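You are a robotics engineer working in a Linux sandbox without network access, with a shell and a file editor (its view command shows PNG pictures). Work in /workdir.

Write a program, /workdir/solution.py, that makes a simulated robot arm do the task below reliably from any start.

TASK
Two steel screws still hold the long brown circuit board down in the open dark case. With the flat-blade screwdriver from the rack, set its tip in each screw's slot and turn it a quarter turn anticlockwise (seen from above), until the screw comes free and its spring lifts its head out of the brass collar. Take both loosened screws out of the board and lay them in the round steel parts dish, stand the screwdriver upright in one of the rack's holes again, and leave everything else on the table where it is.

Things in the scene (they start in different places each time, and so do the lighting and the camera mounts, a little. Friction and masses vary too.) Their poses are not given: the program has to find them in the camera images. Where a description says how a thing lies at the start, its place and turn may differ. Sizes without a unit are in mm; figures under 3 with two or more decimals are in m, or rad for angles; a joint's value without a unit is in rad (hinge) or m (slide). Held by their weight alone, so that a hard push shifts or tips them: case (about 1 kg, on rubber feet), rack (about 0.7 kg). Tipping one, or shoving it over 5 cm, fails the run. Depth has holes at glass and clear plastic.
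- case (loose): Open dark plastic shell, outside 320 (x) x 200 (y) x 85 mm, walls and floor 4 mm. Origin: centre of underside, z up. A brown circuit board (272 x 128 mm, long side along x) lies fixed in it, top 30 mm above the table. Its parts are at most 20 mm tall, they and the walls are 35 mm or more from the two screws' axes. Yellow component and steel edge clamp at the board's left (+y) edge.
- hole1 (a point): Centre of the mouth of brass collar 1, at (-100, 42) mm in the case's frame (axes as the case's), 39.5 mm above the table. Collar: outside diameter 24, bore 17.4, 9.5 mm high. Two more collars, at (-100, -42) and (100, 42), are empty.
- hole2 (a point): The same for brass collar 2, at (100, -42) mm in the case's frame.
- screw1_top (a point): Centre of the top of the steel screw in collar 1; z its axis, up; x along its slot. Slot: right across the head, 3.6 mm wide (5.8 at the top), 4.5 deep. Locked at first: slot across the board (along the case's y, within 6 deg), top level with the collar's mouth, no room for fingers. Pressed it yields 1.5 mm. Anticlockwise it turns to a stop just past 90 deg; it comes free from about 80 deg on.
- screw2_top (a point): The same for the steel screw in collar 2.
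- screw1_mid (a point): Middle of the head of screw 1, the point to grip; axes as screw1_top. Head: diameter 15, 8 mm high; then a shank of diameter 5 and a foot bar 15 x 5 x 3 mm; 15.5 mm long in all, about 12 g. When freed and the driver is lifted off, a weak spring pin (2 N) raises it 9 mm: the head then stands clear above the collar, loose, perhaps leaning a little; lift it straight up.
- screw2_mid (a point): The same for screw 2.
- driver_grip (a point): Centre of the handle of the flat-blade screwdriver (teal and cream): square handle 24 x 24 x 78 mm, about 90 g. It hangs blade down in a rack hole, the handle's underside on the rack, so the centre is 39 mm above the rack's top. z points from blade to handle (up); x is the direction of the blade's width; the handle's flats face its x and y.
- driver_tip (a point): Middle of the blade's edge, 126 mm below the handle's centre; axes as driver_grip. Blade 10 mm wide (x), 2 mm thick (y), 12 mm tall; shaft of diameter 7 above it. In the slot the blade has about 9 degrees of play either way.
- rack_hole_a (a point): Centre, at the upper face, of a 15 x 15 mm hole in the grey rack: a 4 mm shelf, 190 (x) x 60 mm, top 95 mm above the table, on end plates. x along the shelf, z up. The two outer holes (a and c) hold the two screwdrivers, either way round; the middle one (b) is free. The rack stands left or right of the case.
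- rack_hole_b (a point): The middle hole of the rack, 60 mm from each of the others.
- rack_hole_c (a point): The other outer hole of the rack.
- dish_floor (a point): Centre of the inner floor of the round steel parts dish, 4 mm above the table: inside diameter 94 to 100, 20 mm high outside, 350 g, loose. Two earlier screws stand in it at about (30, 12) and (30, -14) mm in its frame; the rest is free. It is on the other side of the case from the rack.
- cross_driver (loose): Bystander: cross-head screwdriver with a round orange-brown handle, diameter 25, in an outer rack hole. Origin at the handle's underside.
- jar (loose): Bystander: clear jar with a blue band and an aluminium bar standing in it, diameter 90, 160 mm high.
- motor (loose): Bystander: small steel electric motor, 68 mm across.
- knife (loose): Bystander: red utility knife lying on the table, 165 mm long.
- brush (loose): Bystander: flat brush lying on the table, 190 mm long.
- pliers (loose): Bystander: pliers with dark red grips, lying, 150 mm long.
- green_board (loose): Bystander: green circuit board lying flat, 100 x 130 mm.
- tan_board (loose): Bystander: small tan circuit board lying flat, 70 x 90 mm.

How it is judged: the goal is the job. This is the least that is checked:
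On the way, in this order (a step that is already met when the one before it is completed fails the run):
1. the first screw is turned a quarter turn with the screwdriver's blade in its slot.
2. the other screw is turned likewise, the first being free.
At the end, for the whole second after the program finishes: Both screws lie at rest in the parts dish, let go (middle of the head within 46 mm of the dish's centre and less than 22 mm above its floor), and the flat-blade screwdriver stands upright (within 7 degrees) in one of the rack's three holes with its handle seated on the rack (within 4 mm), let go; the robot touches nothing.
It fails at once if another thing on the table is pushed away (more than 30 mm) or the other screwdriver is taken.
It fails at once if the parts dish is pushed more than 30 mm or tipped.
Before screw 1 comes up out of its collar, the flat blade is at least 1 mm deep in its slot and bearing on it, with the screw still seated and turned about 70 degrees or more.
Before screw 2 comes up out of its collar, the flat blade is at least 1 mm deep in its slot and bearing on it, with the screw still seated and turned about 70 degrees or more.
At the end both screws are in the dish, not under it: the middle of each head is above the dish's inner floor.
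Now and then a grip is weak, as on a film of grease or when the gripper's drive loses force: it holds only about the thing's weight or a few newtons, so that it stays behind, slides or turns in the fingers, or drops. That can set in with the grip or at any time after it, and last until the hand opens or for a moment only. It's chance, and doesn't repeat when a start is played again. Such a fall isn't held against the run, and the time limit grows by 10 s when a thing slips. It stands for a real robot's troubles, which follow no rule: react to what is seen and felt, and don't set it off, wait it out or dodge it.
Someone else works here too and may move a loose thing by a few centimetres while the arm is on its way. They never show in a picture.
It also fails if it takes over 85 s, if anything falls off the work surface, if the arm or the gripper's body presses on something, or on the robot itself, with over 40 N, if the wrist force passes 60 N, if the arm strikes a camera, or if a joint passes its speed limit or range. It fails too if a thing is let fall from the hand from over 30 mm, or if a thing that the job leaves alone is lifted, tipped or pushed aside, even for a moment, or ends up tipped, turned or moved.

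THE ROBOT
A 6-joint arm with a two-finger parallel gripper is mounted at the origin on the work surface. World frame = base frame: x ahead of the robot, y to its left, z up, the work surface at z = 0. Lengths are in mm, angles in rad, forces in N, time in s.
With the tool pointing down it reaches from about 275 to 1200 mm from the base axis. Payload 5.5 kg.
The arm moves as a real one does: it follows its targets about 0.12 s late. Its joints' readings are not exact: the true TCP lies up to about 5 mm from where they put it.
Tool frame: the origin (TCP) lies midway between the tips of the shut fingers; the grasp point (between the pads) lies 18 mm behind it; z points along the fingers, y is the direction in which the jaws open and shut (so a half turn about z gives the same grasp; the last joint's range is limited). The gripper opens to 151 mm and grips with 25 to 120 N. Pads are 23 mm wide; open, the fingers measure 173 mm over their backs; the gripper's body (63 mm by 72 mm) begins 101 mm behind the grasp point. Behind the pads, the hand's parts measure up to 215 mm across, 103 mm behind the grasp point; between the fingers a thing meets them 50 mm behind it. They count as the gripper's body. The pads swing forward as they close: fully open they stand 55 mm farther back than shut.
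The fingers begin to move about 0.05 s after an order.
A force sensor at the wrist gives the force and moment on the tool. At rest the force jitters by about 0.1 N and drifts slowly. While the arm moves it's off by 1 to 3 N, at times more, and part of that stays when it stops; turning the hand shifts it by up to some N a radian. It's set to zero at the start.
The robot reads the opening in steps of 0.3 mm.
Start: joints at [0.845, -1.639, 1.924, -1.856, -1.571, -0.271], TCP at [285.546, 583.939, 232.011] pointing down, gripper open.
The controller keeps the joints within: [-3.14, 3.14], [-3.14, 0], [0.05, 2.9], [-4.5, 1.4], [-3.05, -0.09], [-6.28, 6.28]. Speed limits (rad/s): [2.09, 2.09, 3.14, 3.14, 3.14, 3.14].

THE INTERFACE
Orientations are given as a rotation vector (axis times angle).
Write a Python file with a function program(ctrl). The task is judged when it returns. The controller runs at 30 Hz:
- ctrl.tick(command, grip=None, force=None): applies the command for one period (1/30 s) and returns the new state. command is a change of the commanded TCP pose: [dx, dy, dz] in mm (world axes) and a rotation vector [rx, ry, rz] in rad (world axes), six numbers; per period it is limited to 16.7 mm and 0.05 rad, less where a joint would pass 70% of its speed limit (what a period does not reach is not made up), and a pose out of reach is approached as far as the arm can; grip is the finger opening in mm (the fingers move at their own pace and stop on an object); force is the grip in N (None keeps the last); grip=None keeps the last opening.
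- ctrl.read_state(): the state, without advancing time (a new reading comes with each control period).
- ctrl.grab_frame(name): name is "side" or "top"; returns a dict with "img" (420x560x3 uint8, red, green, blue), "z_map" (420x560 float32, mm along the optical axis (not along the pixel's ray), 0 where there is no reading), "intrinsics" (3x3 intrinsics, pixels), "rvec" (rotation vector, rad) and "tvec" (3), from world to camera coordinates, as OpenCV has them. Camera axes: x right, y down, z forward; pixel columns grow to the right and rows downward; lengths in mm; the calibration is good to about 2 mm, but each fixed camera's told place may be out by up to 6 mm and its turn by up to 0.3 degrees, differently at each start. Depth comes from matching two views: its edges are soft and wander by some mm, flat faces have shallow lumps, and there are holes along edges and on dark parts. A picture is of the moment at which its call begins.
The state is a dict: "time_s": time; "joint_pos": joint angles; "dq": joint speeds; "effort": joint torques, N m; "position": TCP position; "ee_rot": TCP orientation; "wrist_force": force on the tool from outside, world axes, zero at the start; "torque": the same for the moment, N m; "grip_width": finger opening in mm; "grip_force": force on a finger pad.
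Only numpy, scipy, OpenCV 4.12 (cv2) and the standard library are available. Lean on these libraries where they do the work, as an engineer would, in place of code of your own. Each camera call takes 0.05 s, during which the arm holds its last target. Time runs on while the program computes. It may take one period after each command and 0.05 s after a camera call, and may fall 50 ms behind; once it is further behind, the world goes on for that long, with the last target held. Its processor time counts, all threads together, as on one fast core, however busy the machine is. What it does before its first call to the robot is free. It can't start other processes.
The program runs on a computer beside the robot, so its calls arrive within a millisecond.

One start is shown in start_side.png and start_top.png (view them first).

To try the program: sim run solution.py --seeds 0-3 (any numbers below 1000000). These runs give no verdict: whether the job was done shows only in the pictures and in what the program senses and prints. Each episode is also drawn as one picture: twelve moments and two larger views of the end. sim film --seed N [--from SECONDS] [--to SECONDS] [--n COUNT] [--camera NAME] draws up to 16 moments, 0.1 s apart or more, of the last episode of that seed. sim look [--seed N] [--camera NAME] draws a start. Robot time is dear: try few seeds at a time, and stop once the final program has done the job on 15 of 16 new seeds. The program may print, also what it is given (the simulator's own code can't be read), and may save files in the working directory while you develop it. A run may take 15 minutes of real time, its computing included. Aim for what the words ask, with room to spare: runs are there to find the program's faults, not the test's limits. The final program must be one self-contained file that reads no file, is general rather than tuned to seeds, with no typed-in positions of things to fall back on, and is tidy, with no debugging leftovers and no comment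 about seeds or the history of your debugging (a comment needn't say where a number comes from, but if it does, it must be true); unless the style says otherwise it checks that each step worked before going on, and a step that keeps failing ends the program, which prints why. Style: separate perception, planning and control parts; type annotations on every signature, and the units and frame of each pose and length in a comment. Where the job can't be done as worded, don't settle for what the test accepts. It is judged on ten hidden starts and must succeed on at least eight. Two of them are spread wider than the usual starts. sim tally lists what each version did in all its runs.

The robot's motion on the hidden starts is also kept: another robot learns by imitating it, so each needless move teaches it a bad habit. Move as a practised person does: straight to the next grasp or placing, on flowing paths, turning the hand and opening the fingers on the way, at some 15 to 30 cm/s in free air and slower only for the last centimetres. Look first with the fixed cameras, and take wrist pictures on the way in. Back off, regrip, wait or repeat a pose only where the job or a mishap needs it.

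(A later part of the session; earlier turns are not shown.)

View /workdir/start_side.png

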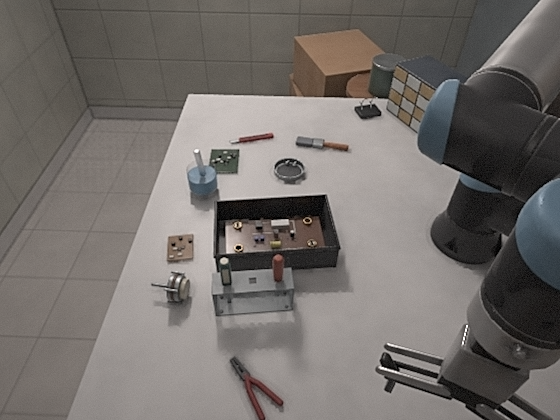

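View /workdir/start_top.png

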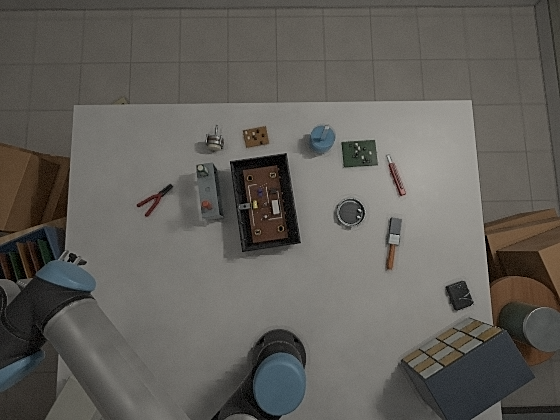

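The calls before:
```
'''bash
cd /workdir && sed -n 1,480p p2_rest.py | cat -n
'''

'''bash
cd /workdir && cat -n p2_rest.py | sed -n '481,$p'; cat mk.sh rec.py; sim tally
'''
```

```text
     1	class Scene:
     2	    """Where the things are (seen frame), kept up to date from the two fixed cameras."""
     3	
     4	    REACH = np.array([64.0, 64.0])     # mm; how far a thing is sought from its last place
     5	    SWING = 0.3                        # rad; likewise for its turn
     6	    CASE_DOUBT = {1: 14.0, 2: 7.0, 3: 3.5, 4: 3.0}     # mm a fit may be off, by the rings in it
     7	
     8	    def __init__(self, top_frame: dict[str, Any], side_frame: dict[str, Any]) -> None:
     9	        self.cameras = {"top": Camera(top_frame), "side": Camera(side_frame)}
    10	        top, side = self.view("top", top_frame), self.view("side", side_frame)
    11	        bench, reach = Place(np.array([550.0, 0.0]), 0.0), np.array([320.0, 576.0])    # all of it
    12	        from_top, top_rings = fit_collars(top, find_board(top, bench, reach, np.pi / 2)[0], COLLARS)
    13	        rough, _ = find_board(side, from_top, np.array([24.0, 24.0]), 0.1)
    14	        case, self.case_rings = fit_collars(side, Place(rough.xy, from_top.yaw), COLLARS)
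    15	        if min(top_rings, self.case_rings) < 2:
    16	            raise Failure("the case and its collars do not show in both pictures")
    17	        top.camera.centre[:2] += case.xy - from_top.xy
    18	        self.case = case
    19	
    20	        self.rack, rack_score = find_rack(top, bench, reach, np.pi / 2)
    21	        dish_xy, dish_score = find_dish(top, bench.xy, reach, case, self.rack)
    22	        if rack_score < 0.4 or dish_score < 0.3:
    23	            raise Failure("the rack or the dish is not in the top picture")
    24	        self.dish = Place(dish_xy, find_dish_yaw(top, dish_xy))
    25	        self.update_dish(side, tolerance=0.0)
    26	        self.hole_x = find_flat_hole(top, self.rack)
    27	        self.centre_rack_on_handle(side)
    28	        # Each camera's outline of the shelf is biased by the edge faces that it sees.
    29	        self.outline_bias = {view.camera: self.hole - fit_shelf_edges(view, self.rack).point([self.hole_x, 0.0])
    30	                             for view in (top, side) if find_rack(view, self.rack, self.REACH, 0.1)[1] > 0.5}
    31	        self.bystanders = find_bystanders(top, case, self.rack)
    32	
    33	        self.standing = [False, False]             # a screw stands out of its collar
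    34	        self.locked_warmth = [warmth_over_collar(side, self.screw(i)) for i in (0, 1)]
    35	        self.warmth: list[float | None] = [None, None]
    36	        self.first_top, self.first_side, self.first_case = top, side, case
    37	        self.offset = np.zeros(3)                  # seen minus robot frame, mm
    38	
    39	    def view(self, name: str, frame: dict[str, Any]) -> View:
    40	        return View(self.cameras[name], frame)
    41	
    42	    def is_side(self, view: View) -> bool:
    43	        return view.camera is self.cameras["side"]
    44	
    45	    @property
    46	    def hole(self) -> Array:
    47	        """xy (mm, seen frame) of the flat screwdriver's hole."""
    48	        return self.rack.point([self.hole_x, 0.0])
    49	
    50	    def screw(self, index: int) -> Array:
    51	        """xy (mm, seen frame) of a screw's collar."""
    52	        return self.case.point(COLLARS[index])
    53	
    54	    def looks_locked(self, index: int) -> bool:
    55	        """Whether the latest clear view of a collar showed it as at the start."""
    56	        before, now = self.locked_warmth[index], self.warmth[index]
    57	        return before is not None and now is not None and now > 0.8 * before
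    58	
    59	    def obstacles(self, both_handles: bool) -> Array:
    60	        """Points (mm, seen frame) on top of everything that the hand could strike."""
    61	        rim = np.dstack(grid(CASE_SIZE, 4.0)).reshape(-1, 2)
    62	        rim = rim[np.any(np.abs(rim) >= np.array(CASE_SIZE) / 2 - 4, axis=1)]
    63	        shelf = np.dstack(grid(SHELF_SIZE, 10.0)).reshape(-1, 2)
    64	        handle = np.dstack(grid((24, 24), 12.0)).reshape(-1, 2)
    65	        holes = [-self.hole_x, self.hole_x] if both_handles else [-self.hole_x]
    66	        layers = [(self.case.point(rim), WALL_Z), (self.rack.point(shelf), SHELF_Z)]
    67	        layers += [(self.rack.point(handle + [x, 0.0]), HANDLE_TOP_Z + 5) for x in holes]
    68	        return np.vstack([self.bystanders] + [np.c_[xy, np.full(len(xy), z)] for xy, z in layers])
    69	
    70	    def centre_rack_on_handle(self, side: View) -> None:
    71	        handle = find_upright_handle(side, np.r_[self.hole, HANDLE_Z], self.rack.yaw + np.pi / 2, 12.0)
    72	        if handle is not None and norm(handle[:2] - self.hole) < 7:
    73	            self.rack = Place(self.rack.xy + handle[:2] - self.hole, self.rack.yaw)
    74	
    75	    def update_rack(self, view: View) -> None:
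    76	        rough, score = find_rack(view, self.rack, self.REACH, self.SWING)
    77	        if score < 0.52:
    78	            return
    79	        outline = fit_shelf_edges(view, rough)
    80	        rack = Place(outline.xy + self.outline_bias.get(view.camera, 0.0), outline.yaw)
    81	        LOG('rack', self.is_side(view), score, rack.point([self.hole_x, 0.0]) - self.hole)
    82	        if norm(rack.point([self.hole_x, 0.0]) - self.hole) > (6 if view.camera in self.outline_bias else 11):
    83	            LOG('RACK MOVED', self.is_side(view), score, rack.point([self.hole_x, 0.0]) - self.hole, rack.yaw - self.rack.yaw)
    84	            self.rack = rack
    85	
    86	    def update_case(self, side: View) -> None:
    87	        rough, score = find_board(side, self.case, self.REACH, self.SWING)
    88	        case, rings = fit_collars(side, rough, COLLARS[[not self.standing[0], not self.standing[1], True, True]])
    89	        LOG('case', score, rings, (case.point(COLLARS[:2]) - self.case.point(COLLARS[:2])).ravel())
    90	        if score < 0.35 or rings == 0:
    91	            return
    92	        moved = np.linalg.norm(case.point(COLLARS) - self.case.point(COLLARS), axis=1).max()
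    93	        if moved > self.CASE_DOUBT[rings] or rings > self.case_rings:
    94	            LOG('CASE MOVED', score, rings, case.xy - self.case.xy, case.yaw - self.case.yaw)
    95	            self.case, self.case_rings = case, rings
    96	        for index in (0, 1):
    97	            warmth = warmth_over_collar(side, self.screw(index))
    98	            LOG('warmth', index, self.standing[index], warmth, self.locked_warmth[index])
    99	            if warmth is not None:
   100	                self.warmth[index] = warmth
   101	
   102	    def update_dish(self, view: View, tolerance: float = 6.0) -> None:
   103	        """Follow the dish if it is more than `tolerance` mm away (8 mm more in the top view)."""
   104	        xy, score = find_dish(view, self.dish.xy, self.REACH, self.case, self.rack)
   105	        LOG('dish', self.is_side(view), score, xy - self.dish.xy)
   106	        if score > 0.5 and norm(xy - self.dish.xy) > tolerance + (0.0 if self.is_side(view) else 8.0):
   107	            LOG('DISH MOVED' if tolerance else 'dish0', self.is_side(view), score, xy - self.dish.xy)
   108	            self.dish = Place(xy, self.dish.yaw)
   109	
   110	    def find_fallen_screw(self, top: View, side: View, near: Array, others: list[Array]) -> Array | None:
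   111	        """Spot (mm, seen frame) on the board or the table of a screw lost at `near`.
   112	
   113	        `others` are the xy of screws known to be elsewhere.
   114	        """
   115	        step, table = 2.0, Place(near[:2], 0.0)
   116	        found = []
   117	        for area, area_before, z, size in ((self.case, self.first_case, BOARD_Z, np.array(BOARD_SIZE)),
   118	                                           (table, table, 0.0, np.array([600.0, 600.0]))):
   119	            above, aslant = (new_bumps(now, before, area, area_before, z + 6, size, step)
   120	                             for now, before in ((top, self.first_top), (side, self.first_side)))
   121	            above = np.nan_to_num(above)
   122	            both = np.sqrt(ndimage.maximum_filter(above, 7) * aslant)
   123	            score = np.where(np.isnan(aslant), 0.75 * above, both)
   124	            xy = area.point(np.dstack(grid(size, step)))
   125	            score *= np.exp(-np.linalg.norm(xy - near[:2], axis=-1) / 900)
   126	            for other in others:
   127	                score[np.linalg.norm(xy - other, axis=-1) < 22] = 0
   128	            if area is table:
   129	                score[self.case.outside(xy, CASE_SIZE) < 5] = 0
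   130	            offset, best = peak(score)
   131	            found.append((best, np.r_[area.point(offset * step), z]))
   132	        LOG('FOUND', found)
   133	        best, spot = max(found, key=lambda entry: entry[0])
   134	        return spot if best > 0.55 else None
   135	
   136	    def update_offset(self, side: View, tcp: Array) -> None:
   137	        """Measure seen minus robot frame, the hand pointing down at `tcp` (mm, robot frame)."""
   138	        seen = find_tcp(side, tcp + self.offset)
   139	        LOG('offset', None if seen is None else seen - tcp)
   140	        if seen is not None and norm(seen - tcp) < 20:
   141	            self.offset = seen - tcp
   142	
   143	
   144	# ======================================================================================
   145	# Planning
   146	# ======================================================================================
   147	# A pose of the hand is an array (x, y, z, yaw, pitch): the TCP in mm in the robot frame, the
   148	# heading of the tool's x axis, and the turn about the jaw axis away from pointing down, in rad.
   149	
   150	DRIVER_GRASP_Z = HANDLE_Z - 16.0       # TCP's height (mm) for the grip on the handle
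   151	SCREW_GRASP_Z = 42.0                   # the same for a freed screw's head
   152	TIP_Z_IN_RACK = HANDLE_Z - HANDLE_TO_TIP
   153	CRUISE_Z = 130.0                       # mm; lowest point of hand and load over case and rack
   154	HIGH_CRUISE_Z = 210.0                  # the same over the handles and the jar
   155	SCREW_OPENING = 34.0                   # mm
   156	DRIVER_OPENING = 52.0                  # mm
   157	LYING_OPENING = 40.0                   # mm; for a fallen screwdriver
   158	MAX_TILT = np.radians(92)              # of a screwdriver in the fingers that can still be hung up
   159	
   160	# The arm, roughly (mm): the wrist's centre from the TCP, from the forearm's end, and from the
   161	# upright plane through the base axis.
   162	WRIST_TO_TCP, WRIST_LINK, ARM_SIDE_OFFSET = 415.0, 120.0, 174.0
   163	
   164	# The hand as boxes in the tool frame (mm): from and to behind the TCP, half size along x,
   165	# and half size along y with the fingers shut.
   166	HAND_BOXES = np.array([[0.0, 45.0, 12.0, 11.0], [42.0, 135.0, 25.0, 32.0],
   167	                       [120.0, 290.0, 32.0, 24.0], [290.0, 480.0, 46.0, 32.0]])
   168	
   169	
   170	@dataclass
   171	class Hold:
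   172	    """The screwdriver in the tool frame: its tip (mm) and its tilt (rad) from z towards x."""
   173	    tip: Array
   174	    tilt: float = 0.0
   175	
   176	    @property
   177	    def shaft(self) -> Array:
   178	        """From the handle's centre to the tip (mm, tool frame)."""
   179	        return HANDLE_TO_TIP * np.array([np.sin(self.tilt), 0.0, np.cos(self.tilt)])
   180	
   181	
   182	def make_pose(position: Array, yaw: float, pitch: float = 0.0) -> Array:
   183	    return np.r_[position, yaw, pitch]
   184	
   185	
   186	def at_height(pose: Array, z: float) -> Array:
   187	    return np.r_[pose[:2], z, pose[3:]]
   188	
   189	
   190	def raised(pose: Array, rise: float) -> Array:
   191	    return at_height(pose, pose[2] + rise)
   192	
   193	
   194	def orientation(pose: Array) -> Rotation:
   195	    """Tool frame to robot frame."""
   196	    return Rotation.from_euler("ZYX", [pose[3], pose[4], np.pi])
   197	
   198	
   199	def nearest_yaw(yaw: float, current: float, period: float = np.pi) -> float:
   200	    """The equivalent of `yaw`, repeating every `period`, that is nearest to `current` (all rad)."""
   201	    return yaw + period * round((current - yaw) / period)
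   202	
   203	
   204	def pose_for_tip(tip: Array, yaw: float, hold: Hold) -> Array:
   205	    """The pose that holds the screwdriver upright with its tip at `tip` (mm, robot frame)."""
   206	    pose = make_pose(tip, yaw, hold.tilt)
   207	    pose[:3] -= orientation(pose).apply(hold.tip)
   208	    return pose
   209	
   210	
   211	def plan_route(start: Array, end: Array, low: float, high: float, tall: Array, berth: float) -> list[Array]:
   212	    """Poses from `start` up, straight across and down to `end`.
   213	
   214	    The TCP crosses at height `low`, and at `high` while within `berth` of the `tall` points (mm).
   215	    """
   216	    line = end[:2] - start[:2]
   217	    length = norm(line)
   218	    if length < 8:
   219	        return [at_height(end, max(start[2], end[2])), end]
   220	    along = (tall[:, :2] - start[:2]) @ line / length
   221	    aside = np.abs((tall[:, :2] - start[:2]) @ [-line[1], line[0]]) / length
   222	    half = np.sqrt(np.maximum(berth ** 2 - aside ** 2, 0))
   223	    near = (half > 0) & (along + half > 0) & (along - half < length)
   224	    profile = {0.0: max(low, start[2]), 1.0: max(low, end[2])}
   225	    if near.any():
   226	        for share in np.clip([np.min((along - half)[near]) / length, np.max((along + half)[near]) / length], 0, 1):
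   227	            profile[share] = max(high, profile.get(share, high))
   228	    return [at_height(start + share * (end - start), profile[share]) for share in sorted(profile)] + [end]
   229	
   230	
   231	def clearance(pose: Array, opening: float, points: Array) -> float:
   232	    """Least distance (mm) from the hand at `pose`, open by `opening` mm, to `points` (same frame)."""
   233	    points = points[np.linalg.norm(points[:, :2] - pose[:2], axis=1) < 550]
   234	    local = orientation(pose).inv().apply(points - pose[:3])
   235	    near, far, half_x, half_y = HAND_BOXES.T[:, :, None]
   236	    gaps = np.array([np.abs(local[:, 0]) - half_x, np.abs(local[:, 1]) - half_y - opening / 2,
   237	                     np.maximum(near + local[:, 2], -local[:, 2] - far)])
   238	    return float(np.min(np.linalg.norm(np.maximum(gaps, 0), axis=0) + np.minimum(gaps.max(0), 0), initial=1e3))
   239	
   240	
   241	def choose_yaw(position: Array, preferred: float, opening: float, points: Array, enough: float) -> float:
   242	    """Yaw (rad) nearest to `preferred` that leaves `enough` mm round the hand, else the roomiest."""
   243	    turns = np.radians(np.arange(-90, 91, 10))
   244	    merit = [min(clearance(make_pose(position, preferred + turn), opening, points), enough) - abs(turn)
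   245	             for turn in turns]
   246	    return preferred + float(turns[np.argmax(merit)])
   247	
   248	
   249	def plan_dish_spots(dish: Place, yaw: float) -> Array:
   250	    """Two spots (mm, from the dish's centre) that leave the fingers at `yaw` (rad) the most room."""
   251	    middles = np.dstack(grid((40, 40), 2.0)).reshape(-1, 1, 2)
   252	    spots = middles + [[-14.0, 0.0], [14.0, 0.0]]                  # along and across the pads
   253	    fingers = np.array([12.0, 23.0])
   254	    earlier = DISH_SCREWS @ turn2(dish.yaw - yaw).T
   255	    to_screws = np.linalg.norm(np.maximum(np.abs(spots[:, :, None] - earlier) - fingers, 0), axis=-1) - 7.5
   256	    to_wall = DISH_RADIUS - 3 - np.linalg.norm(np.abs(spots) + fingers, axis=-1)
   257	    room = np.minimum(to_screws.min((1, 2)), to_wall.min(1))
   258	    return spots[np.argmax(room)] @ turn2(yaw).T
   259	
   260	
   261	def aslant_yaws(hole: Array, camera: Array, current: float, hold: Hold, points: Array) -> list[float]:
   262	    """Yaws (rad, best first) over `hole` at which `camera` can see how the screwdriver is tilted.
   263	
   264	    A leaning hand points away from the camera and keeps clear of `points` (all mm, seen frame).
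   265	    """
   266	    sight = float(np.arctan2(camera[1] - hole[1], camera[0] - hole[0]))
   267	    if abs(hold.tilt) < 0.5:
   268	        return sorted((nearest_yaw(sight + turn, current) for turn in (-0.7, 0.7)), key=lambda y: abs(y - current))
   269	    away = sight + np.pi * (hold.tilt > 0)
   270	    yaws = [nearest_yaw(away + turn, current, 2 * np.pi) for turn in (0.7, -0.7, 0.95, -0.95)]
   271	    poses = [pose_for_tip(np.r_[hole, TIP_Z_IN_RACK], yaw, hold) for yaw in yaws]
   272	    return [pose[3] for pose in poses if within_reach(pose) and clearance(pose, 46, points) > 3]
   273	
   274	
   275	def within_reach(pose: Array) -> bool:
   276	    """Whether the arm can take a leaning `pose` with its wrist off the table and not stretched flat."""
   277	    tool = orientation(pose).apply([0.0, 0.0, 1.0])
   278	    wrist = pose[:3] - WRIST_TO_TCP * tool
   279	    radius = norm(wrist[:2])
   280	    if not 330 < radius < 1100:
   281	        return False
   282	    base = float(np.arctan2(wrist[1], wrist[0]) - np.arcsin(ARM_SIDE_OFFSET / radius))
   283	    outward, sideways = tool @ heading(base), tool @ heading(base + np.pi / 2)
   284	    forearm_end_z = wrist[2] - WRIST_LINK * outward / max(np.hypot(outward, tool[2]), 1e-6)
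   285	    return bool(abs(sideways) < 0.9 and forearm_end_z > 180)
   286	
   287	
   288	def plan_lying_grasp(centre: Array, axis: Array, current: float, points: Array) -> tuple[Array, Hold] | None:
   289	    """Grasp of a handle at `centre` (mm) whose tip lies along the unit `axis`, clear of `points`.
   290	
   291	    The hand leans towards the handle's butt, so that it need not lie flat to hang the driver up.
   292	    """
   293	    pointing = float(np.arctan2(axis[1], axis[0]))
   294	    yaw = nearest_yaw(pointing, current)
   295	    sign = np.sign(np.cos(yaw - pointing))
   296	    for lean in np.radians(np.arange(40, -1, -5)):
   297	        for along in (0.0, 10.0, -10.0, 20.0, 28.0):
   298	            pose = make_pose(centre + along * axis, yaw, -sign * lean)
   299	            tool = orientation(pose)
   300	            pose[:3] += tool.apply([0.0, 0.0, (9 - 11.5 * np.sin(lean)) / np.cos(lean)])
   301	            tip, direction = tool.inv().apply([centre + HANDLE_TO_TIP * axis - pose[:3], axis])
   302	            tilt = float(np.arctan2(direction[0], direction[2]))
   303	            if abs(tilt) < MAX_TILT and within_reach(pose) and clearance(pose, LYING_OPENING, points) > 3:
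   304	                return pose, Hold(tip, tilt)
   305	    return None
   306	
   307	
   308	# ======================================================================================
   309	# Control
   310	# ======================================================================================
   311	
   312	PERIOD = 1 / 30        # s
   313	PICTURE_TIME = 0.05    # s
   314	RAMP = 0.3             # s; to speed up or slow down, and for one stroke to blend into the next
   315	TRAVEL_SPEED = 250.0   # mm/s
   316	TURN_SPEED = 1.15      # rad/s
   317	SENSOR_TO_TCP = 300.0  # mm along the tool's axis
   318	
   319	
   320	@dataclass
   321	class Stroke:
   322	    """A straight change of pose (mm, rad) at constant speed with smooth ends; times in s."""
   323	    change: Array
   324	    start: float
   325	    duration: float
   326	
   327	    def done(self, time: float) -> Array:
   328	        """The part of the change made by `time`."""
   329	        def ramp(t: float) -> float:
   330	            u = min(max(t / RAMP, 0.0), 1.0)
   331	            return RAMP * (u ** 3 - u ** 4 / 2) + max(t - RAMP, 0.0)
   332	
   333	        elapsed = time - self.start
   334	        return self.change * (ramp(elapsed) - ramp(elapsed - self.duration)) / self.duration
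   335	
   336	
   337	class Arm:
   338	    """Plays overlapping strokes, so that paths flow and can be corrected on the way."""
   339	
   340	    def __init__(self, ctrl: Any, monitor: Callable[[], None]) -> None:
   341	        self.ctrl = ctrl
   342	        self.monitor = monitor                     # called after every period
   343	        self.state = ctrl.read_state()
   344	        yaw, pitch, _ = Rotation.from_rotvec(self.state["ee_rot"]).as_euler("ZYX")
   345	        self.command = make_pose(self.state["position"], yaw, pitch)
   346	        self.origin = self.command.copy()          # the pose the strokes add to
   347	        self.strokes: list[Stroke] = []
   348	        self.clock = 0.0                           # s; time along the strokes
   349	        self.opening: float | None = None          # mm
   350	        self.grip_force = 40.0                     # N
   351	        self.wrenches = [np.zeros(6)]              # latest force (N) and moment (N m) readings
   352	        self.zero = np.zeros(6)
   353	
   354	    @property
   355	    def position(self) -> Array:
   356	        """Measured TCP (mm, robot frame)."""
   357	        return np.array(self.state["position"])
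   358	
   359	    @property
   360	    def width(self) -> float:
   361	        return float(self.state["grip_width"])
   362	
   363	    @property
   364	    def pose(self) -> Array:
   365	        """Measured pose (robot frame)."""
   366	        yaw, pitch, _ = Rotation.from_rotvec(self.state["ee_rot"]).as_euler("ZYX")
   367	        return make_pose(self.position, nearest_yaw(yaw, self.command[3], 2 * np.pi), pitch)
   368	
   369	    @property
   370	    def grip_is_weak(self) -> bool:
   371	        return self.state["grip_force"] < 0.4 * self.grip_force
   372	
   373	    @property
   374	    def goal(self) -> Array:
   375	        """The pose at which the strokes end."""
   376	        return self.origin + sum(stroke.change for stroke in self.strokes)
   377	
   378	    @property
   379	    def time_left(self) -> float:
   380	        return max([s.start + s.duration + RAMP - self.clock for s in self.strokes] + [0.0])
   381	
   382	    @property
   383	    def wrench(self) -> Array:
   384	        """Force (N) and moment (N m) on the tool since the last tare, world axes."""
   385	        return self.wrenches[-1] - self.zero
   386	
   387	    def tare(self) -> None:
   388	        self.zero = np.mean(self.wrenches, 0)
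   389	
   390	    def side_force(self, beyond_tcp: float) -> Array:
   391	        """Level force (N) at a point `beyond_tcp` mm below the TCP, from the far steadier moment."""
   392	        return np.array([-self.wrench[4], self.wrench[3]]) * 1000 / (SENSOR_TO_TCP + beyond_tcp)
   393	
   394	    def open(self, opening: float) -> None:
   395	        """Order the fingers to `opening` mm; they move while the arm goes on."""
   396	        self.opening = opening
   397	
   398	    def close(self, force: float) -> None:
   399	        """Shut the fingers gently, until they press with `force` N or meet."""
   400	        self.grip_force, self.opening = force, self.width
   401	        for _ in range(30):
   402	            self.opening = max(self.opening - 2.5, 0.0) if self.state["grip_force"] < 5 else 0.0
   403	            self.step()
   404	            if self.state["grip_force"] > 0.8 * force or self.width < 1:
   405	                break
   406	        self.opening = 0.0
   407	        self.wait(0.07)
   408	
   409	    def move(self, pose: Array, speed: float = TRAVEL_SPEED) -> None:
   410	        """Queue a stroke to `pose` at `speed` (mm/s); it starts as the one before slows down."""
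   411	        change = pose - self.goal
   412	        leaning = max(abs(pose[4]), abs(self.goal[4])) > 0.3       # the wrist then swings wide
   413	        duration = max(norm(change[:3]) / speed, norm(change[3:]) / (TURN_SPEED / 2 if leaning else TURN_SPEED))
   414	        if duration > 1e-3:
   415	            self.strokes.append(Stroke(change, self.clock + max(self.time_left - RAMP, 0.0), duration))
   416	
   417	    def shift(self, change: Array) -> None:
   418	        """Add a change of pose to the whole remaining path, starting now."""
   419	        duration = max(norm(change[:3]) / 120, norm(change[3:]) / 0.3)
   420	        if duration > 1e-3:
   421	            self.strokes.append(Stroke(change, self.clock, duration))
   422	
   423	    def halt(self) -> None:
   424	        """Stop at once where the arm is, not at its target, which runs ahead of it."""
   425	        self.origin, self.strokes = np.r_[self.position, self.command[3:]], []
   426	
   427	    def brake(self) -> None:
   428	        """Come to rest smoothly: end the running strokes now and drop the later ones."""
   429	        self.strokes = [stroke for stroke in self.strokes if stroke.start < self.clock]
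   430	        for stroke in self.strokes:
   431	            share = min((self.clock - stroke.start) / stroke.duration, 1.0)
   432	            stroke.change, stroke.duration = stroke.change * share, stroke.duration * share
   433	
   434	    def step(self, lead: float = 0.0) -> None:
   435	        """Run one control period; `lead` (s) commands the path that far ahead."""
   436	        self.clock += PERIOD
   437	        change = self.origin + sum(s.done(self.clock + lead) for s in self.strokes) - self.command
   438	        x, y = self.command[:2]
   439	        base_turn = (x * change[1] - y * change[0]) / (x * x + y * y)
   440	        # Stay within what the controller and the joints pass in a period; it would drop the rest.
   441	        change /= max(1.0, norm(change[:3]) / 16.0, norm(change[3:]) / 0.049,
   442	                      abs(base_turn) / 0.04, abs(change[3] - base_turn) / 0.065)
   443	        turn = orientation(self.command + change) * orientation(self.command).inv()
   444	        self.command = self.command + change
   445	        self.state = self.ctrl.tick(np.r_[change[:3], turn.as_rotvec()], self.opening, self.grip_force)
   446	        self.wrenches = self.wrenches[-3:] + [np.r_[self.state["wrist_force"], self.state["torque"]]]
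   447	        if self.strokes and self.time_left == 0:
   448	            self.origin, self.strokes = self.goal, []
   449	        self.monitor()
   450	
   451	    def servo(self, velocity: Array) -> None:
   452	        """Run one control period with `velocity` (mm/s, rad/s) added to the path."""
   453	        self.origin = self.origin + velocity * PERIOD
   454	        self.step()
   455	
   456	    def run(self, left: float = 0.0, until: Callable[[], bool] | None = None) -> bool:
   457	        """Play the strokes until `left` s remain; halt and return True if `until` holds first."""
   458	        while self.time_left > left:
   459	            self.step()
   460	            if until is not None and until():
   461	                self.halt()
   462	                return True
   463	        return False
   464	
   465	    def wait(self, duration: float) -> None:
   466	        for _ in range(round(duration / PERIOD)):
   467	            self.step()
   468	
   469	    def picture(self, name: str) -> dict[str, Any]:
   470	        """A frame that matches the current state, taken with little break in the motion."""
   471	        self.step(lead=PICTURE_TIME / 2)
   472	        frame = self.ctrl.grab_frame(name)
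   473	        self.clock += PICTURE_TIME
   474	        return frame
   475	
   476	
   477	# ======================================================================================
   478	# The job
   479	# ======================================================================================
   480
```

```text
   481	DRIVER_FORCE = 70.0        # N, grip
   482	SCREW_FORCE = 25.0         # N, grip
   483	PRESS_FORCE = 6.0          # N, blade on the screw
   484	BUMP_FORCE = 35.0          # N; more than this at the wrist is a collision
   485	IN_SLOT_Z = 36.0           # mm; a pressed tip below this is in the slot, above it on the head
   486	SLID_Z = 31.0              # mm; the tip cannot be this low, so the handle has slid
   487	TURN = np.radians(104.0)   # a quarter turn, the blade's play and a margin
   488	TRIES = 5
   489	
   490	# Places to try (mm) when the tip misses: across and along the slot, and round the rack's hole.
   491	SLOT_SEARCH = ((0, 0), (3, 0), (-3, 0), (0, 4), (0, -4), (3, 4), (-3, -4), (3, -4), (-3, 4))
   492	HOLE_SEARCH = ((0, 0), (5, 0), (0, 5), (-5, 0), (0, -5), (5, -5), (5, 5), (-5, 5), (-5, -5),
   493	               (-10, 0), (0, -10), (10, 0), (0, 10))
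   494	
   495	
   496	class Job:
   497	    """The steps of the job. Each checks its result and raises Mishap if it did not work."""
   498	
   499	    def __init__(self, ctrl: Any) -> None:
   500	        top, side = ctrl.grab_frame("top"), ctrl.grab_frame("side")
   501	        self.scene = Scene(top, side)
   502	        self.arm = Arm(ctrl, self.monitor)
   503	        self.scene.update_offset(self.scene.view("side", side), self.arm.position)
   504	        self.hold: Hold | None = None      # the screwdriver in the fingers
   505	        self.hold_known = False            # it has not slipped since `hold` was found
   506	        self.doubts_handle = True
   507	        self.needs_firm_grip = False
   508	        self.tip_offset = np.zeros(2)      # seen minus robot xy (mm) of the blade's tip
   509	        self.blade_turn = 0.0              # rad; the blade's width from the tool's x axis
   510	        self.driver_in_rack = True
   511	        self.holds_screw = False
   512	        self.dish_plan = None
   513	        self.laid = []
   514	        self.lost_at: Array | None = None  # where the fingers lost a thing (mm, seen frame)
   515	
   516	    def run(self) -> None:
   517	        self.persist("free the screws and put the screwdriver back", self.free_screws)
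   518	        for index in (0, 1):
   519	            self.persist(f"lay screw {index + 1} in the dish", lambda: self.move_screw(index))
   520	        self.arm.move(raised(self.arm.goal, 60), 120)
   521	        self.arm.run()
   522	
   523	    def persist(self, what: str, step: Callable[[], None]) -> None:
   524	        for _ in range(TRIES):
   525	            try:
   526	                return step()
   527	            except Mishap as mishap:
   528	                print(f"{self.arm.state['time_s']:.1f} s: {mishap}")
   529	                self.needs_firm_grip = self.hold_known = False
   530	                self.arm.brake()
   531	        raise Failure(f"could not {what} in {TRIES} tries")
   532	
   533	    def monitor(self) -> None:
   534	        """Watch for a collision and for a load that slips."""
   535	        arm = self.arm
   536	        if norm(arm.wrenches[-1][:3]) > BUMP_FORCE > norm(arm.wrenches[-2][:3]):
   537	            arm.halt()
   538	            arm.origin[2] += 4.0
   539	            raise Mishap("the hand bumped into something")
   540	        if (self.hold is not None and arm.width < 12) or (self.holds_screw and arm.width < 1):
   541	            name = "screw" if self.holds_screw else "screwdriver"
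   542	            self.hold, self.holds_screw, self.lost_at = None, False, arm.position + self.scene.offset
   543	            raise Mishap(f"the {name} slipped out of the fingers")
   544	        if self.needs_firm_grip and arm.grip_is_weak:
   545	            if self.tip_in_hole():
   546	                arm.halt()
   547	            raise Mishap("the grip went weak")
   548	
   549	    # ---- moving and looking ----
   550	
   551	    def look(self, name: str) -> View:
   552	        """Take a picture on the move; a side view also measures the offset between the frames."""
   553	        view = self.scene.view(name, self.arm.picture(name))
   554	        if name == "side" and abs(self.arm.pose[4]) < 0.01:
   555	            self.scene.update_offset(view, self.arm.position)
   556	            if self.hold is not None:
   557	                self.sight_handle(view)
   558	        return view
   559	
   560	    def travel(self, target: Callable[[], Array], watch: Callable[[View], None],
   561	               cameras: tuple[str, ...], low: float = CRUISE_Z) -> None:
   562	        """Go to the pose `target()`, and follow it as `watch` learns more from pictures on the way.
   563	
   564	        `low` (mm) is the height kept by the lowest point of hand and load. It returns as the arm
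   565	        begins to slow down, so that the next stroke flows on.
   566	        """
   567	        arm = self.arm
   568	        if self.hold is None:
   569	            hang, berth = 10.0 * self.holds_screw, 80.0
   570	        else:
   571	            hang, berth = norm(self.hold.tip) + (0.0 if self.hold_known else 40.0), 45.0 if self.hold_known else 120.0
   572	        obstacles = self.scene.obstacles(self.driver_in_rack)
   573	        tall = obstacles[obstacles[:, 2] > low - 20] if low >= CRUISE_Z else obstacles[:0]
   574	        aim = target()
   575	        for pose in plan_route(arm.goal, aim, low + hang, HIGH_CRUISE_Z + hang, tall, berth):
   576	            arm.move(pose, TRAVEL_SPEED if norm(pose[:2] - arm.goal[:2]) > 1 else 220.0)
   577	        looks = [left for left in (1.6, 0.95) if left < arm.time_left] + [0.4]
   578	        for count, left in enumerate(looks, 1):
   579	            arm.run(left)
   580	            watch(self.look(cameras[(len(looks) - count) % len(cameras)]))
   581	            if count == len(looks) or norm(target()[:2] - arm.goal[:2]) > 5:
   582	                arm.shift(target() - arm.goal)
   583	        arm.run(RAMP)
   584	
   585	    def lower_until_touch(self, z: float, speed: float, force: float) -> bool:
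   586	        """Lower the TCP to `z` (mm, robot frame) at `speed` mm/s; True if `force` N stops it."""
   587	        arm = self.arm
   588	        arm.move(at_height(arm.goal, z), speed)
   589	        return arm.run(until=lambda: arm.wrench[2] > force)
   590	
   591	    def survey(self) -> tuple[View, View]:
   592	        """Swing the arm out of the way of where a thing was lost; the top and the side view."""
   593	        bearing = float(np.arctan2(self.lost_at[1], self.lost_at[0]))
   594	        aside = make_pose(340 * heading(bearing - np.copysign(0.6, bearing)) - HIGH_CRUISE_Z * DOWN,
   595	                          self.arm.goal[3])
   596	        self.travel(lambda: aside, lambda view: None, ("side",), HIGH_CRUISE_Z)
   597	        self.arm.run()
   598	        top, side = self.look("top"), self.look("side")
   599	        self.scene.update_case(side)
   600	        self.scene.update_rack(top)
   601	        self.scene.update_dish(top)
   602	        return top, side
   603	
   604	    # ---- the screwdriver ----
   605	
   606	    def free_screws(self) -> None:
   607	        """Carry on from wherever the last try ended, until both screws are free and the rack is full."""
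   608	        scene = self.scene
   609	        if self.hold is None and not self.driver_in_rack:
   610	            self.recover_driver()
   611	        while not all(scene.standing) or self.hold is not None:
   612	            if self.hold is None:
   613	                self.fetch_driver()
   614	            elif self.hold_known and not all(scene.standing):
   615	                self.loosen(scene.standing.index(False))
   616	            else:
   617	                self.return_driver()
   618	        self.leave_driver()
   619	        self.lost_at = None
   620	
   621	    def tip_pose(self, xy: Array, z: float, yaw: float) -> Array:
   622	        """The pose that puts the blade's tip at `xy`, `z` (mm, seen frame)."""
   623	        return pose_for_tip(np.r_[xy - self.tip_offset, z - self.scene.offset[2]], yaw, self.hold)
   624	
   625	    def tip(self) -> Array:
   626	        """The blade's tip now (mm, seen frame)."""
   627	        pose = self.arm.pose
   628	        return pose[:3] + orientation(pose).apply(self.hold.tip) + np.r_[self.tip_offset, self.scene.offset[2]]
   629	
   630	    def tip_in_hole(self) -> bool:
   631	        return norm(self.tip()[:2] - self.scene.hole) < 6 and self.tip()[2] < SHELF_Z - 10
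   632	
   633	    def fetch_driver(self) -> None:
   634	        arm, scene = self.arm, self.scene
   635	        yaw = nearest_yaw(scene.rack.yaw, arm.goal[3])
   636	        around_handle = arm.goal[2] < HANDLE_TOP_Z and norm(arm.goal[:2] - scene.hole) < 40
   637	        turn = (arm.goal[3] if around_handle else yaw) - scene.rack.yaw
   638	
   639	        def over(z: float) -> Array:
   640	            return make_pose(np.r_[scene.hole, z] - scene.offset, scene.rack.yaw + turn)
   641	
   642	        arm.open(DRIVER_OPENING)
   643	        if not around_handle:
   644	            self.travel(lambda: over(HIGH_CRUISE_Z), scene.update_rack, ("side", "top"), HIGH_CRUISE_Z)
   645	        arm.move(over(HANDLE_Z), 130)
   646	        arm.run(0.0 if around_handle else RAMP + 0.1)
   647	        scene.update_rack(self.look("side"))
   648	        arm.shift(over(HANDLE_Z) - arm.goal)
   649	        arm.move(over(DRIVER_GRASP_Z), 70)
   650	        arm.run(0.2)
   651	        arm.open(36)
   652	        arm.run(0.05)
   653	        self.look("side")
   654	        arm.tare()
   655	        arm.close(DRIVER_FORCE)
   656	        LOG('GRIP', arm.width, arm.wrench, arm.goal - over(DRIVER_GRASP_Z))
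   657	        self.driver_in_rack = False
   658	        if not 18 < arm.width < 26:
   659	            self.lost_at = arm.position + scene.offset
   660	            raise Mishap("the fingers did not close on the handle's flats")
   661	        self.hold = Hold(np.array([0.0, 0.0, arm.position[2] + scene.offset[2] - TIP_Z_IN_RACK]))
   662	        self.tip_offset = scene.offset[:2].copy()
   663	        self.hold_known = self.needs_firm_grip = True
   664	
   665	    def sight_handle(self, side: View) -> None:
   666	        """Correct the tip's place from the handle's, if the camera faces it, and notice a slip."""
   667	        expected, yaw = self.tip() - HANDLE_TO_TIP * DOWN, self.arm.pose[3]
   668	        sight = (side.camera.centre - expected)[:2]
   669	        if not self.hold_known or abs(heading(yaw)[:2] @ sight) < 0.8 * norm(sight):
   670	            return
   671	        handle = find_upright_handle(side, expected, yaw, 45.0)
   672	        if handle is not None:
   673	            tip_offset = self.tip_offset + (handle - expected)[:2]
   674	            LOG('handle', tip_offset - self.scene.offset[:2])
   675	            if norm(tip_offset - self.scene.offset[:2]) > 6:
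   676	                raise Mishap("the screwdriver has slid in the fingers")
   677	            self.tip_offset = tip_offset
   678	        elif self.doubts_handle:
   679	            self.doubts_handle = False             # if it recurs after a fresh grip, it is the light
   680	            raise Mishap("the screwdriver does not show upright in the fingers")
   681	
   682	    def loosen(self, index: int) -> None:
   683	        """Set the blade in a screw's slot, turn the screw free and lift the blade off."""
   684	        arm, scene = self.arm, self.scene
   685	        turn = nearest_yaw(scene.case.yaw + np.pi / 2, arm.goal[3] - 1.0) - scene.case.yaw
   686	
   687	        def over(z: float, miss: Array = np.zeros(2), crosswise: float = 0.0) -> Array:
   688	            return self.tip_pose(scene.case.point(COLLARS[index] + miss), z, scene.case.yaw + turn + crosswise)
   689	
   690	        inside = scene.case.outside(self.tip()[:2], BOARD_SIZE) < 0
   691	        self.travel(lambda: over(72), scene.update_case, ("side",), 72.0 if inside else CRUISE_Z)
   692	        self.check_freed()
   693	        arm.move(over(COLLAR_Z + 4), 70)
   694	        arm.run(arm.time_left - 0.1)
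   695	        scene.update_case(self.look("side"))
   696	        arm.shift(over(COLLAR_Z + 4) - arm.goal)
   697	        self.needs_firm_grip = False
   698	        arm.run(0.15)
   699	
   700	        turns = (self.blade_turn, np.pi / 2 - self.blade_turn)
   701	        places = [(miss, t) for part in (SLOT_SEARCH[:3], SLOT_SEARCH[3:]) for t in turns for miss in part]
   702	        for count, (miss, blade_turn) in enumerate(places):
   703	            if count or blade_turn:
   704	                arm.move(at_height(arm.goal, over(COLLAR_Z + 2)[2]), 40)
   705	                arm.run(0.2)
   706	                arm.move(over(COLLAR_Z + 2, np.array(miss), -blade_turn), 40)
   707	                arm.run(0.15)
   708	            if self.press_blade():
   709	                self.blade_turn = blade_turn
   710	                break
   711	            LOG('PECK', miss, blade_turn, self.tip()[2])
   712	        else:
   713	            raise Mishap(f"the blade did not find the slot of screw {index + 1}")
   714	        LOG('SEATED', self.tip() - np.r_[scene.screw(index), 0], self.tip_offset - scene.offset[:2])
   715	        self.turn_screw()
   716	        scene.standing[index], scene.warmth[index] = True, None
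   717	        arm.move(raised(arm.goal, 8) - [0, 0, 0, 0.05, 0], 35)
   718	        self.needs_firm_grip = True
   719	
   720	    def check_freed(self) -> None:
   721	        """See that the screws turned so far have come up."""
   722	        for index in (0, 1):
   723	            if self.scene.standing[index] and self.scene.looks_locked(index):
   724	                self.scene.standing[index] = False
   725	                raise Mishap(f"screw {index + 1} did not come up")
   726	
   727	    def comply(self, sink: float) -> None:
   728	        """One period of sinking at `sink` mm/s while giving way to the side force on the tip."""
   729	        side = self.arm.side_force(self.hold.tip[2])
   730	        self.arm.servo(np.r_[np.clip(1.5 * side, -6, 6), -sink, 0.0, 0.0])
   731	
   732	    def press_blade(self) -> bool:
   733	        """Lower the blade until it bears; True if it is then in the slot."""
   734	        arm = self.arm
   735	        arm.tare()
   736	        while arm.wrench[2] < PRESS_FORCE - 1.5:
   737	            if self.tip()[2] < SLID_Z - 1:
   738	                self.regrip()
   739	                raise Mishap("the handle slid in the fingers")
   740	            self.comply(float(np.clip(2.2 * (PRESS_FORCE - arm.wrench[2]), 0, 12)))
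   741	        if self.tip()[2] < SLID_Z:
   742	            raise Mishap("the blade came down beside the collar")
   743	        return bool(self.tip()[2] < IN_SLOT_Z)
   744	
   745	    def turn_screw(self) -> None:
   746	        """Turn anticlockwise under a steady press, following the screw's own axis."""
   747	        arm = self.arm
   748	        end_yaw, seated_z = arm.goal[3] + TURN, self.tip()[2]
< truncated lines 269-361 >
...hold = self.measure_hold(self.look("side"), swing)
   842	            LOG('HOLD', None if hold is None else (hold.tip, np.degrees(hold.tilt)))
   843	            if hold is not None:
   844	                self.hold, self.tip_offset = hold, scene.offset[:2].copy()
   845	            return hold is not None
   846	
   847	        for yaw in yaws():
   848	            self.travel(lambda: self.tip_pose(scene.hole, SHELF_Z + 75, yaw), self.watch_rack_and_case,
   849	                        ("side", "top"))
   850	            if measure(0.8):
   851	                break
   852	        else:
   853	            raise Mishap("the screwdriver does not show in the fingers")
   854	        yaw = min(yaws(), key=lambda choice: abs(choice - arm.goal[3]))
   855	        arm.move(self.tip_pose(scene.hole, SHELF_Z + 40, yaw), 100)
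   856	        measure(0.1)
   857	        arm.move(self.tip_pose(scene.hole, SHELF_Z + 12, yaw), 80)
   858	
   859	    def watch_rack_and_case(self, view: View) -> None:
   860	        self.scene.update_rack(view)
   861	        if self.scene.is_side(view):
   862	            self.scene.update_case(view)
   863	
   864	    def enter_hole(self) -> None:
   865	        """Lower the blade through the shelf, trying round about if it meets the shelf instead."""
   866	        arm, scene = self.arm, self.scene
   867	        arm.run(RAMP - 0.1)
   868	        for count, miss in enumerate(HOLE_SEARCH):
   869	            hole = scene.hole + turn2(arm.goal[3]) @ miss
   870	            if count:
   871	                arm.move(raised(arm.goal, 4 + max(SHELF_Z - 4 - self.tip()[2], 0)), 60)
   872	                arm.run(0.2)
   873	                arm.move(at_height(self.tip_pose(hole, 0.0, arm.goal[3]), arm.goal[2]), 60)
   874	                arm.run(0.15)
   875	            arm.tare()
   876	            depth = 8 if self.hold_known and not count and not arm.grip_is_weak else 22
   877	            arm.move(at_height(arm.goal, self.tip_pose(hole, SHELF_Z - depth, 0.0)[2]), 25)
   878	            if not arm.run(RAMP, lambda: arm.wrench[2] > 2.5):
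   879	                LOG('ENTERED', miss, arm.wrench)
   880	                return
   881	            LOG('MISSED', miss, self.tip()[2], arm.wrench)
   882	            if self.hold_known and count == 4:
   883	                break
   884	        raise Mishap("the blade did not find the rack's hole")
   885	
   886	    def leave_driver(self) -> None:
   887	        """Draw the open hand off the handle and see that the screwdriver stays standing."""
   888	        arm, scene = self.arm, self.scene
   889	        arm.move(at_height(arm.goal, HIGH_CRUISE_Z), 220)
   890	        arm.run(RAMP - 0.05)
   891	        if not handle_stands_at(self.look("side"), scene.hole, arm.position[2]):
   892	            self.driver_in_rack, self.lost_at = False, np.r_[scene.hole, HANDLE_Z]
   893	            raise Mishap("the screwdriver does not stand in the rack")
   894	
   895	    def recover_driver(self) -> None:
   896	        """Find the screwdriver that the fingers lost: still in its hole, or lying somewhere."""
   897	        arm, scene = self.arm, self.scene
   898	        if norm(self.lost_at[:2] - scene.hole) < 15:
   899	            arm.open(DRIVER_OPENING)
   900	            arm.move(at_height(arm.goal, max(arm.goal[2], HIGH_CRUISE_Z)), 220)
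   901	            arm.run()
   902	            side = self.look("side")
   903	            scene.update_rack(side)
   904	            self.driver_in_rack = handle_stands_at(side, scene.hole, arm.position[2])
   905	            if self.driver_in_rack:
   906	                return
   907	        top, _ = self.survey()
   908	        self.driver_in_rack = handle_stands_at(top, scene.hole, arm.position[2])
   909	        if not self.driver_in_rack:
   910	            self.pick_up_driver(top)
   911	
   912	    def pick_up_driver(self, top: View) -> None:
   913	        """Grip the screwdriver where it lies."""
   914	        arm, scene = self.arm, self.scene
   915	        found = find_fallen_driver(top, scene.first_top, self.lost_at)
   916	        if found is None:
   917	            raise Mishap("the fallen screwdriver does not show")
   918	        plan = plan_lying_grasp(*found, arm.goal[3], scene.obstacles(False))
   919	        LOG('PLAN', plan)
   920	        if plan is None:
   921	            raise Failure("the fallen screwdriver lies where the hand cannot take it")
   922	        grasp, hold = plan
   923	
   924	        def over(rise: float) -> Array:
   925	            return raised(grasp, rise) - np.r_[scene.offset, 0.0, 0.0]
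   926	
   927	        arm.open(LYING_OPENING)
   928	        self.travel(lambda: over(CRUISE_Z - grasp[2]), lambda view: None, ("side",))
   929	        arm.move(over(22), 110)
   930	        arm.run(0.1)
   931	        arm.tare()
   932	        if self.lower_until_touch(over(0)[2], 20, 4):
   933	            arm.move(raised(arm.goal, 1), 20)
   934	        arm.close(DRIVER_FORCE)
   935	        LOG('LYING', arm.width, arm.wrench, arm.pose - over(0))
   936	        self.lost_at = found[0]
   937	        if not 18 < arm.width < 36:
   938	            arm.open(LYING_OPENING)
   939	            raise Mishap("the fingers missed the fallen screwdriver")
   940	        self.hold, self.tip_offset = hold, scene.offset[:2].copy()
   941	        arm.move(raised(arm.goal, 30), 80)
   942	
   943	    # ---- the screws ----
   944	
   945	    def move_screw(self, index: int) -> None:
   946	        """Carry on from wherever the last try ended, until a screw lies in the dish."""
   947	        scene = self.scene
   948	        if self.lost_at is not None and not self.holds_screw:
   949	            by_collar = norm(self.lost_at[:2] - scene.screw(index)) < 5 and self.lost_at[2] < SCREW_GRASP_Z + 30
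   950	            if not (by_collar and scene.standing[index]):
   951	                scene.standing[index] = False
   952	                spot = self.seek_screw(index)
   953	                if norm(spot[:2] - scene.dish.xy) < DISH_RADIUS - 7:
   954	                    self.lost_at = None
   955	                    return
   956	                scene.standing[index] = norm(spot[:2] - scene.screw(index)) < 14
   957	                if not scene.standing[index]:
   958	                    self.pick_up_screw(spot)
   959	        if not self.holds_screw:
   960	            self.take_screw(index)
   961	        self.lay_screw(index)
   962	
   963	    def seek_screw(self, index: int) -> Array:
   964	        """Where a lost screw has come to rest (mm, seen frame)."""
   965	        scene = self.scene
   966	        if norm(self.lost_at[:2] - scene.dish.xy) < DISH_RADIUS - 15 and self.lost_at[2] < 45:
   967	            return self.lost_at
   968	        self.arm.open(SCREW_OPENING)
   969	        top, side = self.survey()
   970	        self.clutter = top.points(cv2.medianBlur(np.nan_to_num(top.height), 3) > 6)
   971	        spot = scene.find_fallen_screw(top, side, self.lost_at, self.laid + [scene.screw(1)] * (index == 0))
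   972	        if spot is None:
   973	            raise Mishap(f"fallen screw {index + 1} does not show where the hand could take it")
   974	        return spot
   975	
   976	    def pick_up_screw(self, spot: Array) -> None:
   977	        """Grip a screw that lies on the surface at `spot` (mm, seen frame)."""
   978	        arm, scene = self.arm, self.scene
   979	        clutter = self.clutter[(np.linalg.norm(self.clutter[:, :2] - spot[:2], axis=1) > 14)
   980	                               & (np.abs(self.clutter[:, 2] - spot[2] - 25) < 20)]
   981	        yaw = choose_yaw(spot, arm.goal[3], SCREW_OPENING, np.vstack([clutter, scene.obstacles(True)]), 8)
   982	
   983	        def over(rise: float) -> Array:
   984	            return make_pose(spot - rise * DOWN - scene.offset, yaw)
   985	
   986	        self.travel(lambda: over(50), lambda view: None, ("side",))
   987	        arm.move(over(20), 80)
   988	        arm.run(RAMP - 0.1)
   989	        arm.tare()
   990	        if self.lower_until_touch(over(2.5)[2], 20, 3):
   991	            arm.move(raised(arm.goal, 1), 20)
   992	        arm.close(SCREW_FORCE)
   993	        LOG('LYING', arm.width, arm.wrench, arm.pose - over(0))
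   994	        self.lost_at = spot
   995	        if not 2 < arm.width < 19:
   996	            arm.open(SCREW_OPENING)
   997	            raise Mishap("the fingers missed the fallen screw")
   998	        self.holds_screw, self.screw_hang = True, arm.position[2] - over(0)[2]
   999	        arm.move(raised(arm.goal, 9), 35)
  1000	
  1001	    def take_screw(self, index: int) -> None:
  1002	        """Grip a freed screw by its head and begin to lift it straight out of its collar."""
  1003	        arm, scene = self.arm, self.scene
  1004	        turn = nearest_yaw(scene.case.yaw + np.pi / 2, arm.goal[3]) - scene.case.yaw
  1005	
  1006	        def over(z: float) -> Array:
  1007	            return make_pose(np.r_[scene.screw(index), z] - scene.offset, scene.case.yaw + turn)
  1008	
  1009	        arm.open(SCREW_OPENING)
  1010	        if norm(arm.goal[:2] - scene.screw(index)) < 8:        # it stayed behind at the last try
  1011	            arm.halt()
  1012	            arm.wait(0.17)
  1013	        else:
  1014	            self.travel(lambda: over(72), scene.update_case, ("side",))
  1015	            arm.move(over(SCREW_TOP_Z + 3), 90)
  1016	            arm.run(RAMP - 0.05)
  1017	            scene.update_case(self.look("side"))
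  1018	            arm.shift(over(SCREW_TOP_Z + 3) - arm.goal)
  1019	        arm.tare()
  1020	        if self.lower_until_touch(over(SCREW_GRASP_Z)[2], 30, 5):
  1021	            self.lost_at = np.r_[scene.screw(index), CRUISE_Z]
  1022	            raise Mishap(f"the fingers came down on screw {index + 1}")
  1023	        arm.close(SCREW_FORCE)
  1024	        if arm.width > 19:                         # the collar, not the head
  1025	            arm.open(SCREW_OPENING)
  1026	            arm.move(raised(arm.goal, 3), 30)
  1027	            arm.run()
  1028	            arm.close(SCREW_FORCE)
  1029	        LOG('SCREW', arm.width, arm.wrench, arm.position + scene.offset - np.r_[scene.screw(index), 0])
  1030	        if not 2 < arm.width < 19:
  1031	            scene.standing[index], self.lost_at = False, np.r_[scene.screw(index), CRUISE_Z]
  1032	            raise Mishap(f"the fingers missed screw {index + 1}")
  1033	        self.holds_screw = True
  1034	        self.screw_hang = SCREW_GRASP_Z - (SCREW_TOP_Z - SCREW_LENGTH)
  1035	        arm.move(raised(arm.goal, 9), 35)
  1036	        if arm.run(RAMP - 0.1, lambda: arm.grip_is_weak):
  1037	            self.holds_screw, self.lost_at = False, None
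  1038	            raise Mishap("the grip went weak")
  1039	
  1040	    def lay_screw(self, index: int) -> None:
  1041	        """Carry the screw to the dish, set it down there and let go."""
  1042	        arm, scene = self.arm, self.scene
  1043	        if index == 0 or self.dish_plan is None:
  1044	            yaw = choose_yaw(np.r_[scene.dish.xy, DISH_FLOOR_Z], arm.goal[3], 24, scene.obstacles(True), 30)
  1045	            self.dish_plan = yaw, plan_dish_spots(scene.dish, yaw)
  1046	        yaw, spots = self.dish_plan
  1047	        yaw = nearest_yaw(yaw, arm.goal[3])
  1048	
  1049	        def over(z: float) -> Array:
  1050	            return make_pose(np.r_[scene.dish.xy + spots[index], z + self.screw_hang] - scene.offset, yaw)
  1051	
  1052	        self.travel(lambda: over(45), scene.update_dish, ("side", "top"))
  1053	        arm.move(over(DISH_FLOOR_Z + 3.5), 80)
  1054	        arm.run(RAMP - 0.1)
  1055	        arm.tare()
  1056	        touched = self.lower_until_touch(over(DISH_FLOOR_Z - 3)[2], 9, 1.5)
  1057	        LOG('LAID', touched, arm.position + scene.offset - np.r_[scene.dish.xy, 0], arm.wrench, arm.width, np.degrees(yaw))
  1058	        self.holds_screw, self.lost_at, scene.standing[index] = False, None, False
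  1059	        self.laid.append(scene.dish.xy + spots[index])
  1060	        arm.open(23)
  1061	        arm.wait(0.17)
  1062	        arm.move(raised(arm.goal, 40), 150)
  1063	        arm.run(RAMP)
  1064	
  1065	
  1066	def program(ctrl: Any) -> None:
  1067	    try:
  1068	        Job(ctrl).run()
  1069	    except Failure as failure:
  1070	        print(f"Stopped: {failure}")
(cat p1_perception.py p2_rest.py; echo "_TAG='$1'"; cat rec.py; cat ${2:-/dev/null}) > dev.py

# ---- development recorder
import pickle as _pk, os as _os, traceback as _tb
np.set_printoptions(precision=2,suppress=True,linewidth=200)
_L=[];_R=[None]
def LOG(*a): _L.append((_R[0].S[-1][0]['time_s'] if _R[0].S else 0,a))
class _Rec:
    def __init__(s,c): s.c=c; s.S=[]; s.F=[]
    def tick(s,command,grip=None,force=None):
        grip,force=_FAULT(s,grip,force)
        st=s.c.tick(command,grip,force); s.S.append((st,np.array(command),grip)); return st
    def read_state(s): return s.c.read_state()
    def grab_frame(s,n):
        st=s.c.read_state(); f=s.c.grab_frame(n); s.F.append((n,st,f)); return f
def _FAULT(s,g,f): return g,f
_prog=program
def program(ctrl):
    r=_Rec(ctrl);_R[0]=r
    try: _prog(r)
    except BaseException: print(_tb.format_exc())
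    name='logs/%s_%d'%(_TAG,int(abs(r.F[0][2]['tvec'][1])*1000)%100000)
    print('LOG',name,'t=%.1f'%r.S[-1][0]['time_s'])
    try: r.grab_frame('top');r.grab_frame('side')
    except BaseException: pass
    fm=lambda x:'%.2f'%x if isinstance(x,(float,np.floating)) else str(x)
    T=['%.2f '%t+' '.join(map(fm,a)) for t,a in _L]
    open(name+'.txt','w').write('\n'.join(T)+'\n')
    for l in T:
        if l.split()[1].isupper(): print(l)
    _pk.dump(r.S,open(name+'.pkl','wb'))
    F=[(n,st,dict(f,z_map=(f['z_map']*8).clip(0,65535).astype(np.uint16))) for n,st,f in r.F]
    for i in range(0,len(F),20): _pk.dump(F[i:i+20],open(name+'.f%02d'%(i//20),'wb'))
version 1, grab.py: 8 runs, on seeds 0-7; peak wrist force 0 N, highest fall 0 mm, largest shift of a thing to be left alone 0 mm
version 2, dev.py: 2 runs, on seeds 0-1; peak wrist force 14 N, highest fall 0 mm, largest shift of a thing to be left alone 0 mm
version 3, dev.py: 2 runs, on seeds 0-1; peak wrist force 26 N, highest fall 0 mm, largest shift of a thing to be left alone 0 mm
version 4, dev.py: 1 runs, on seeds 1; peak wrist force 15 N, highest fall 0 mm, largest shift of a thing to be left alone 0 mm
version 5, dev.py: 4 runs, on seeds 2-5; peak wrist force 30 N, highest fall 0 mm, largest shift of a thing to be left alone 0 mm
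version 6, dev.py: 6 runs, on seeds 0-5; peak wrist force 60 N, highest fall 109 mm, largest shift of a thing to be left alone 0 mm
version 7, dev.py: 5 runs, on seeds 0-2,4-5; peak wrist force 14 N, highest fall 107 mm, largest shift of a thing to be left alone 0 mm
version 8, dev.py: 4 runs, on seeds 0-3; peak wrist force 12 N, highest fall 0 mm, largest shift of a thing to be left alone 0 mm
The program as it stands hasn't run.
```

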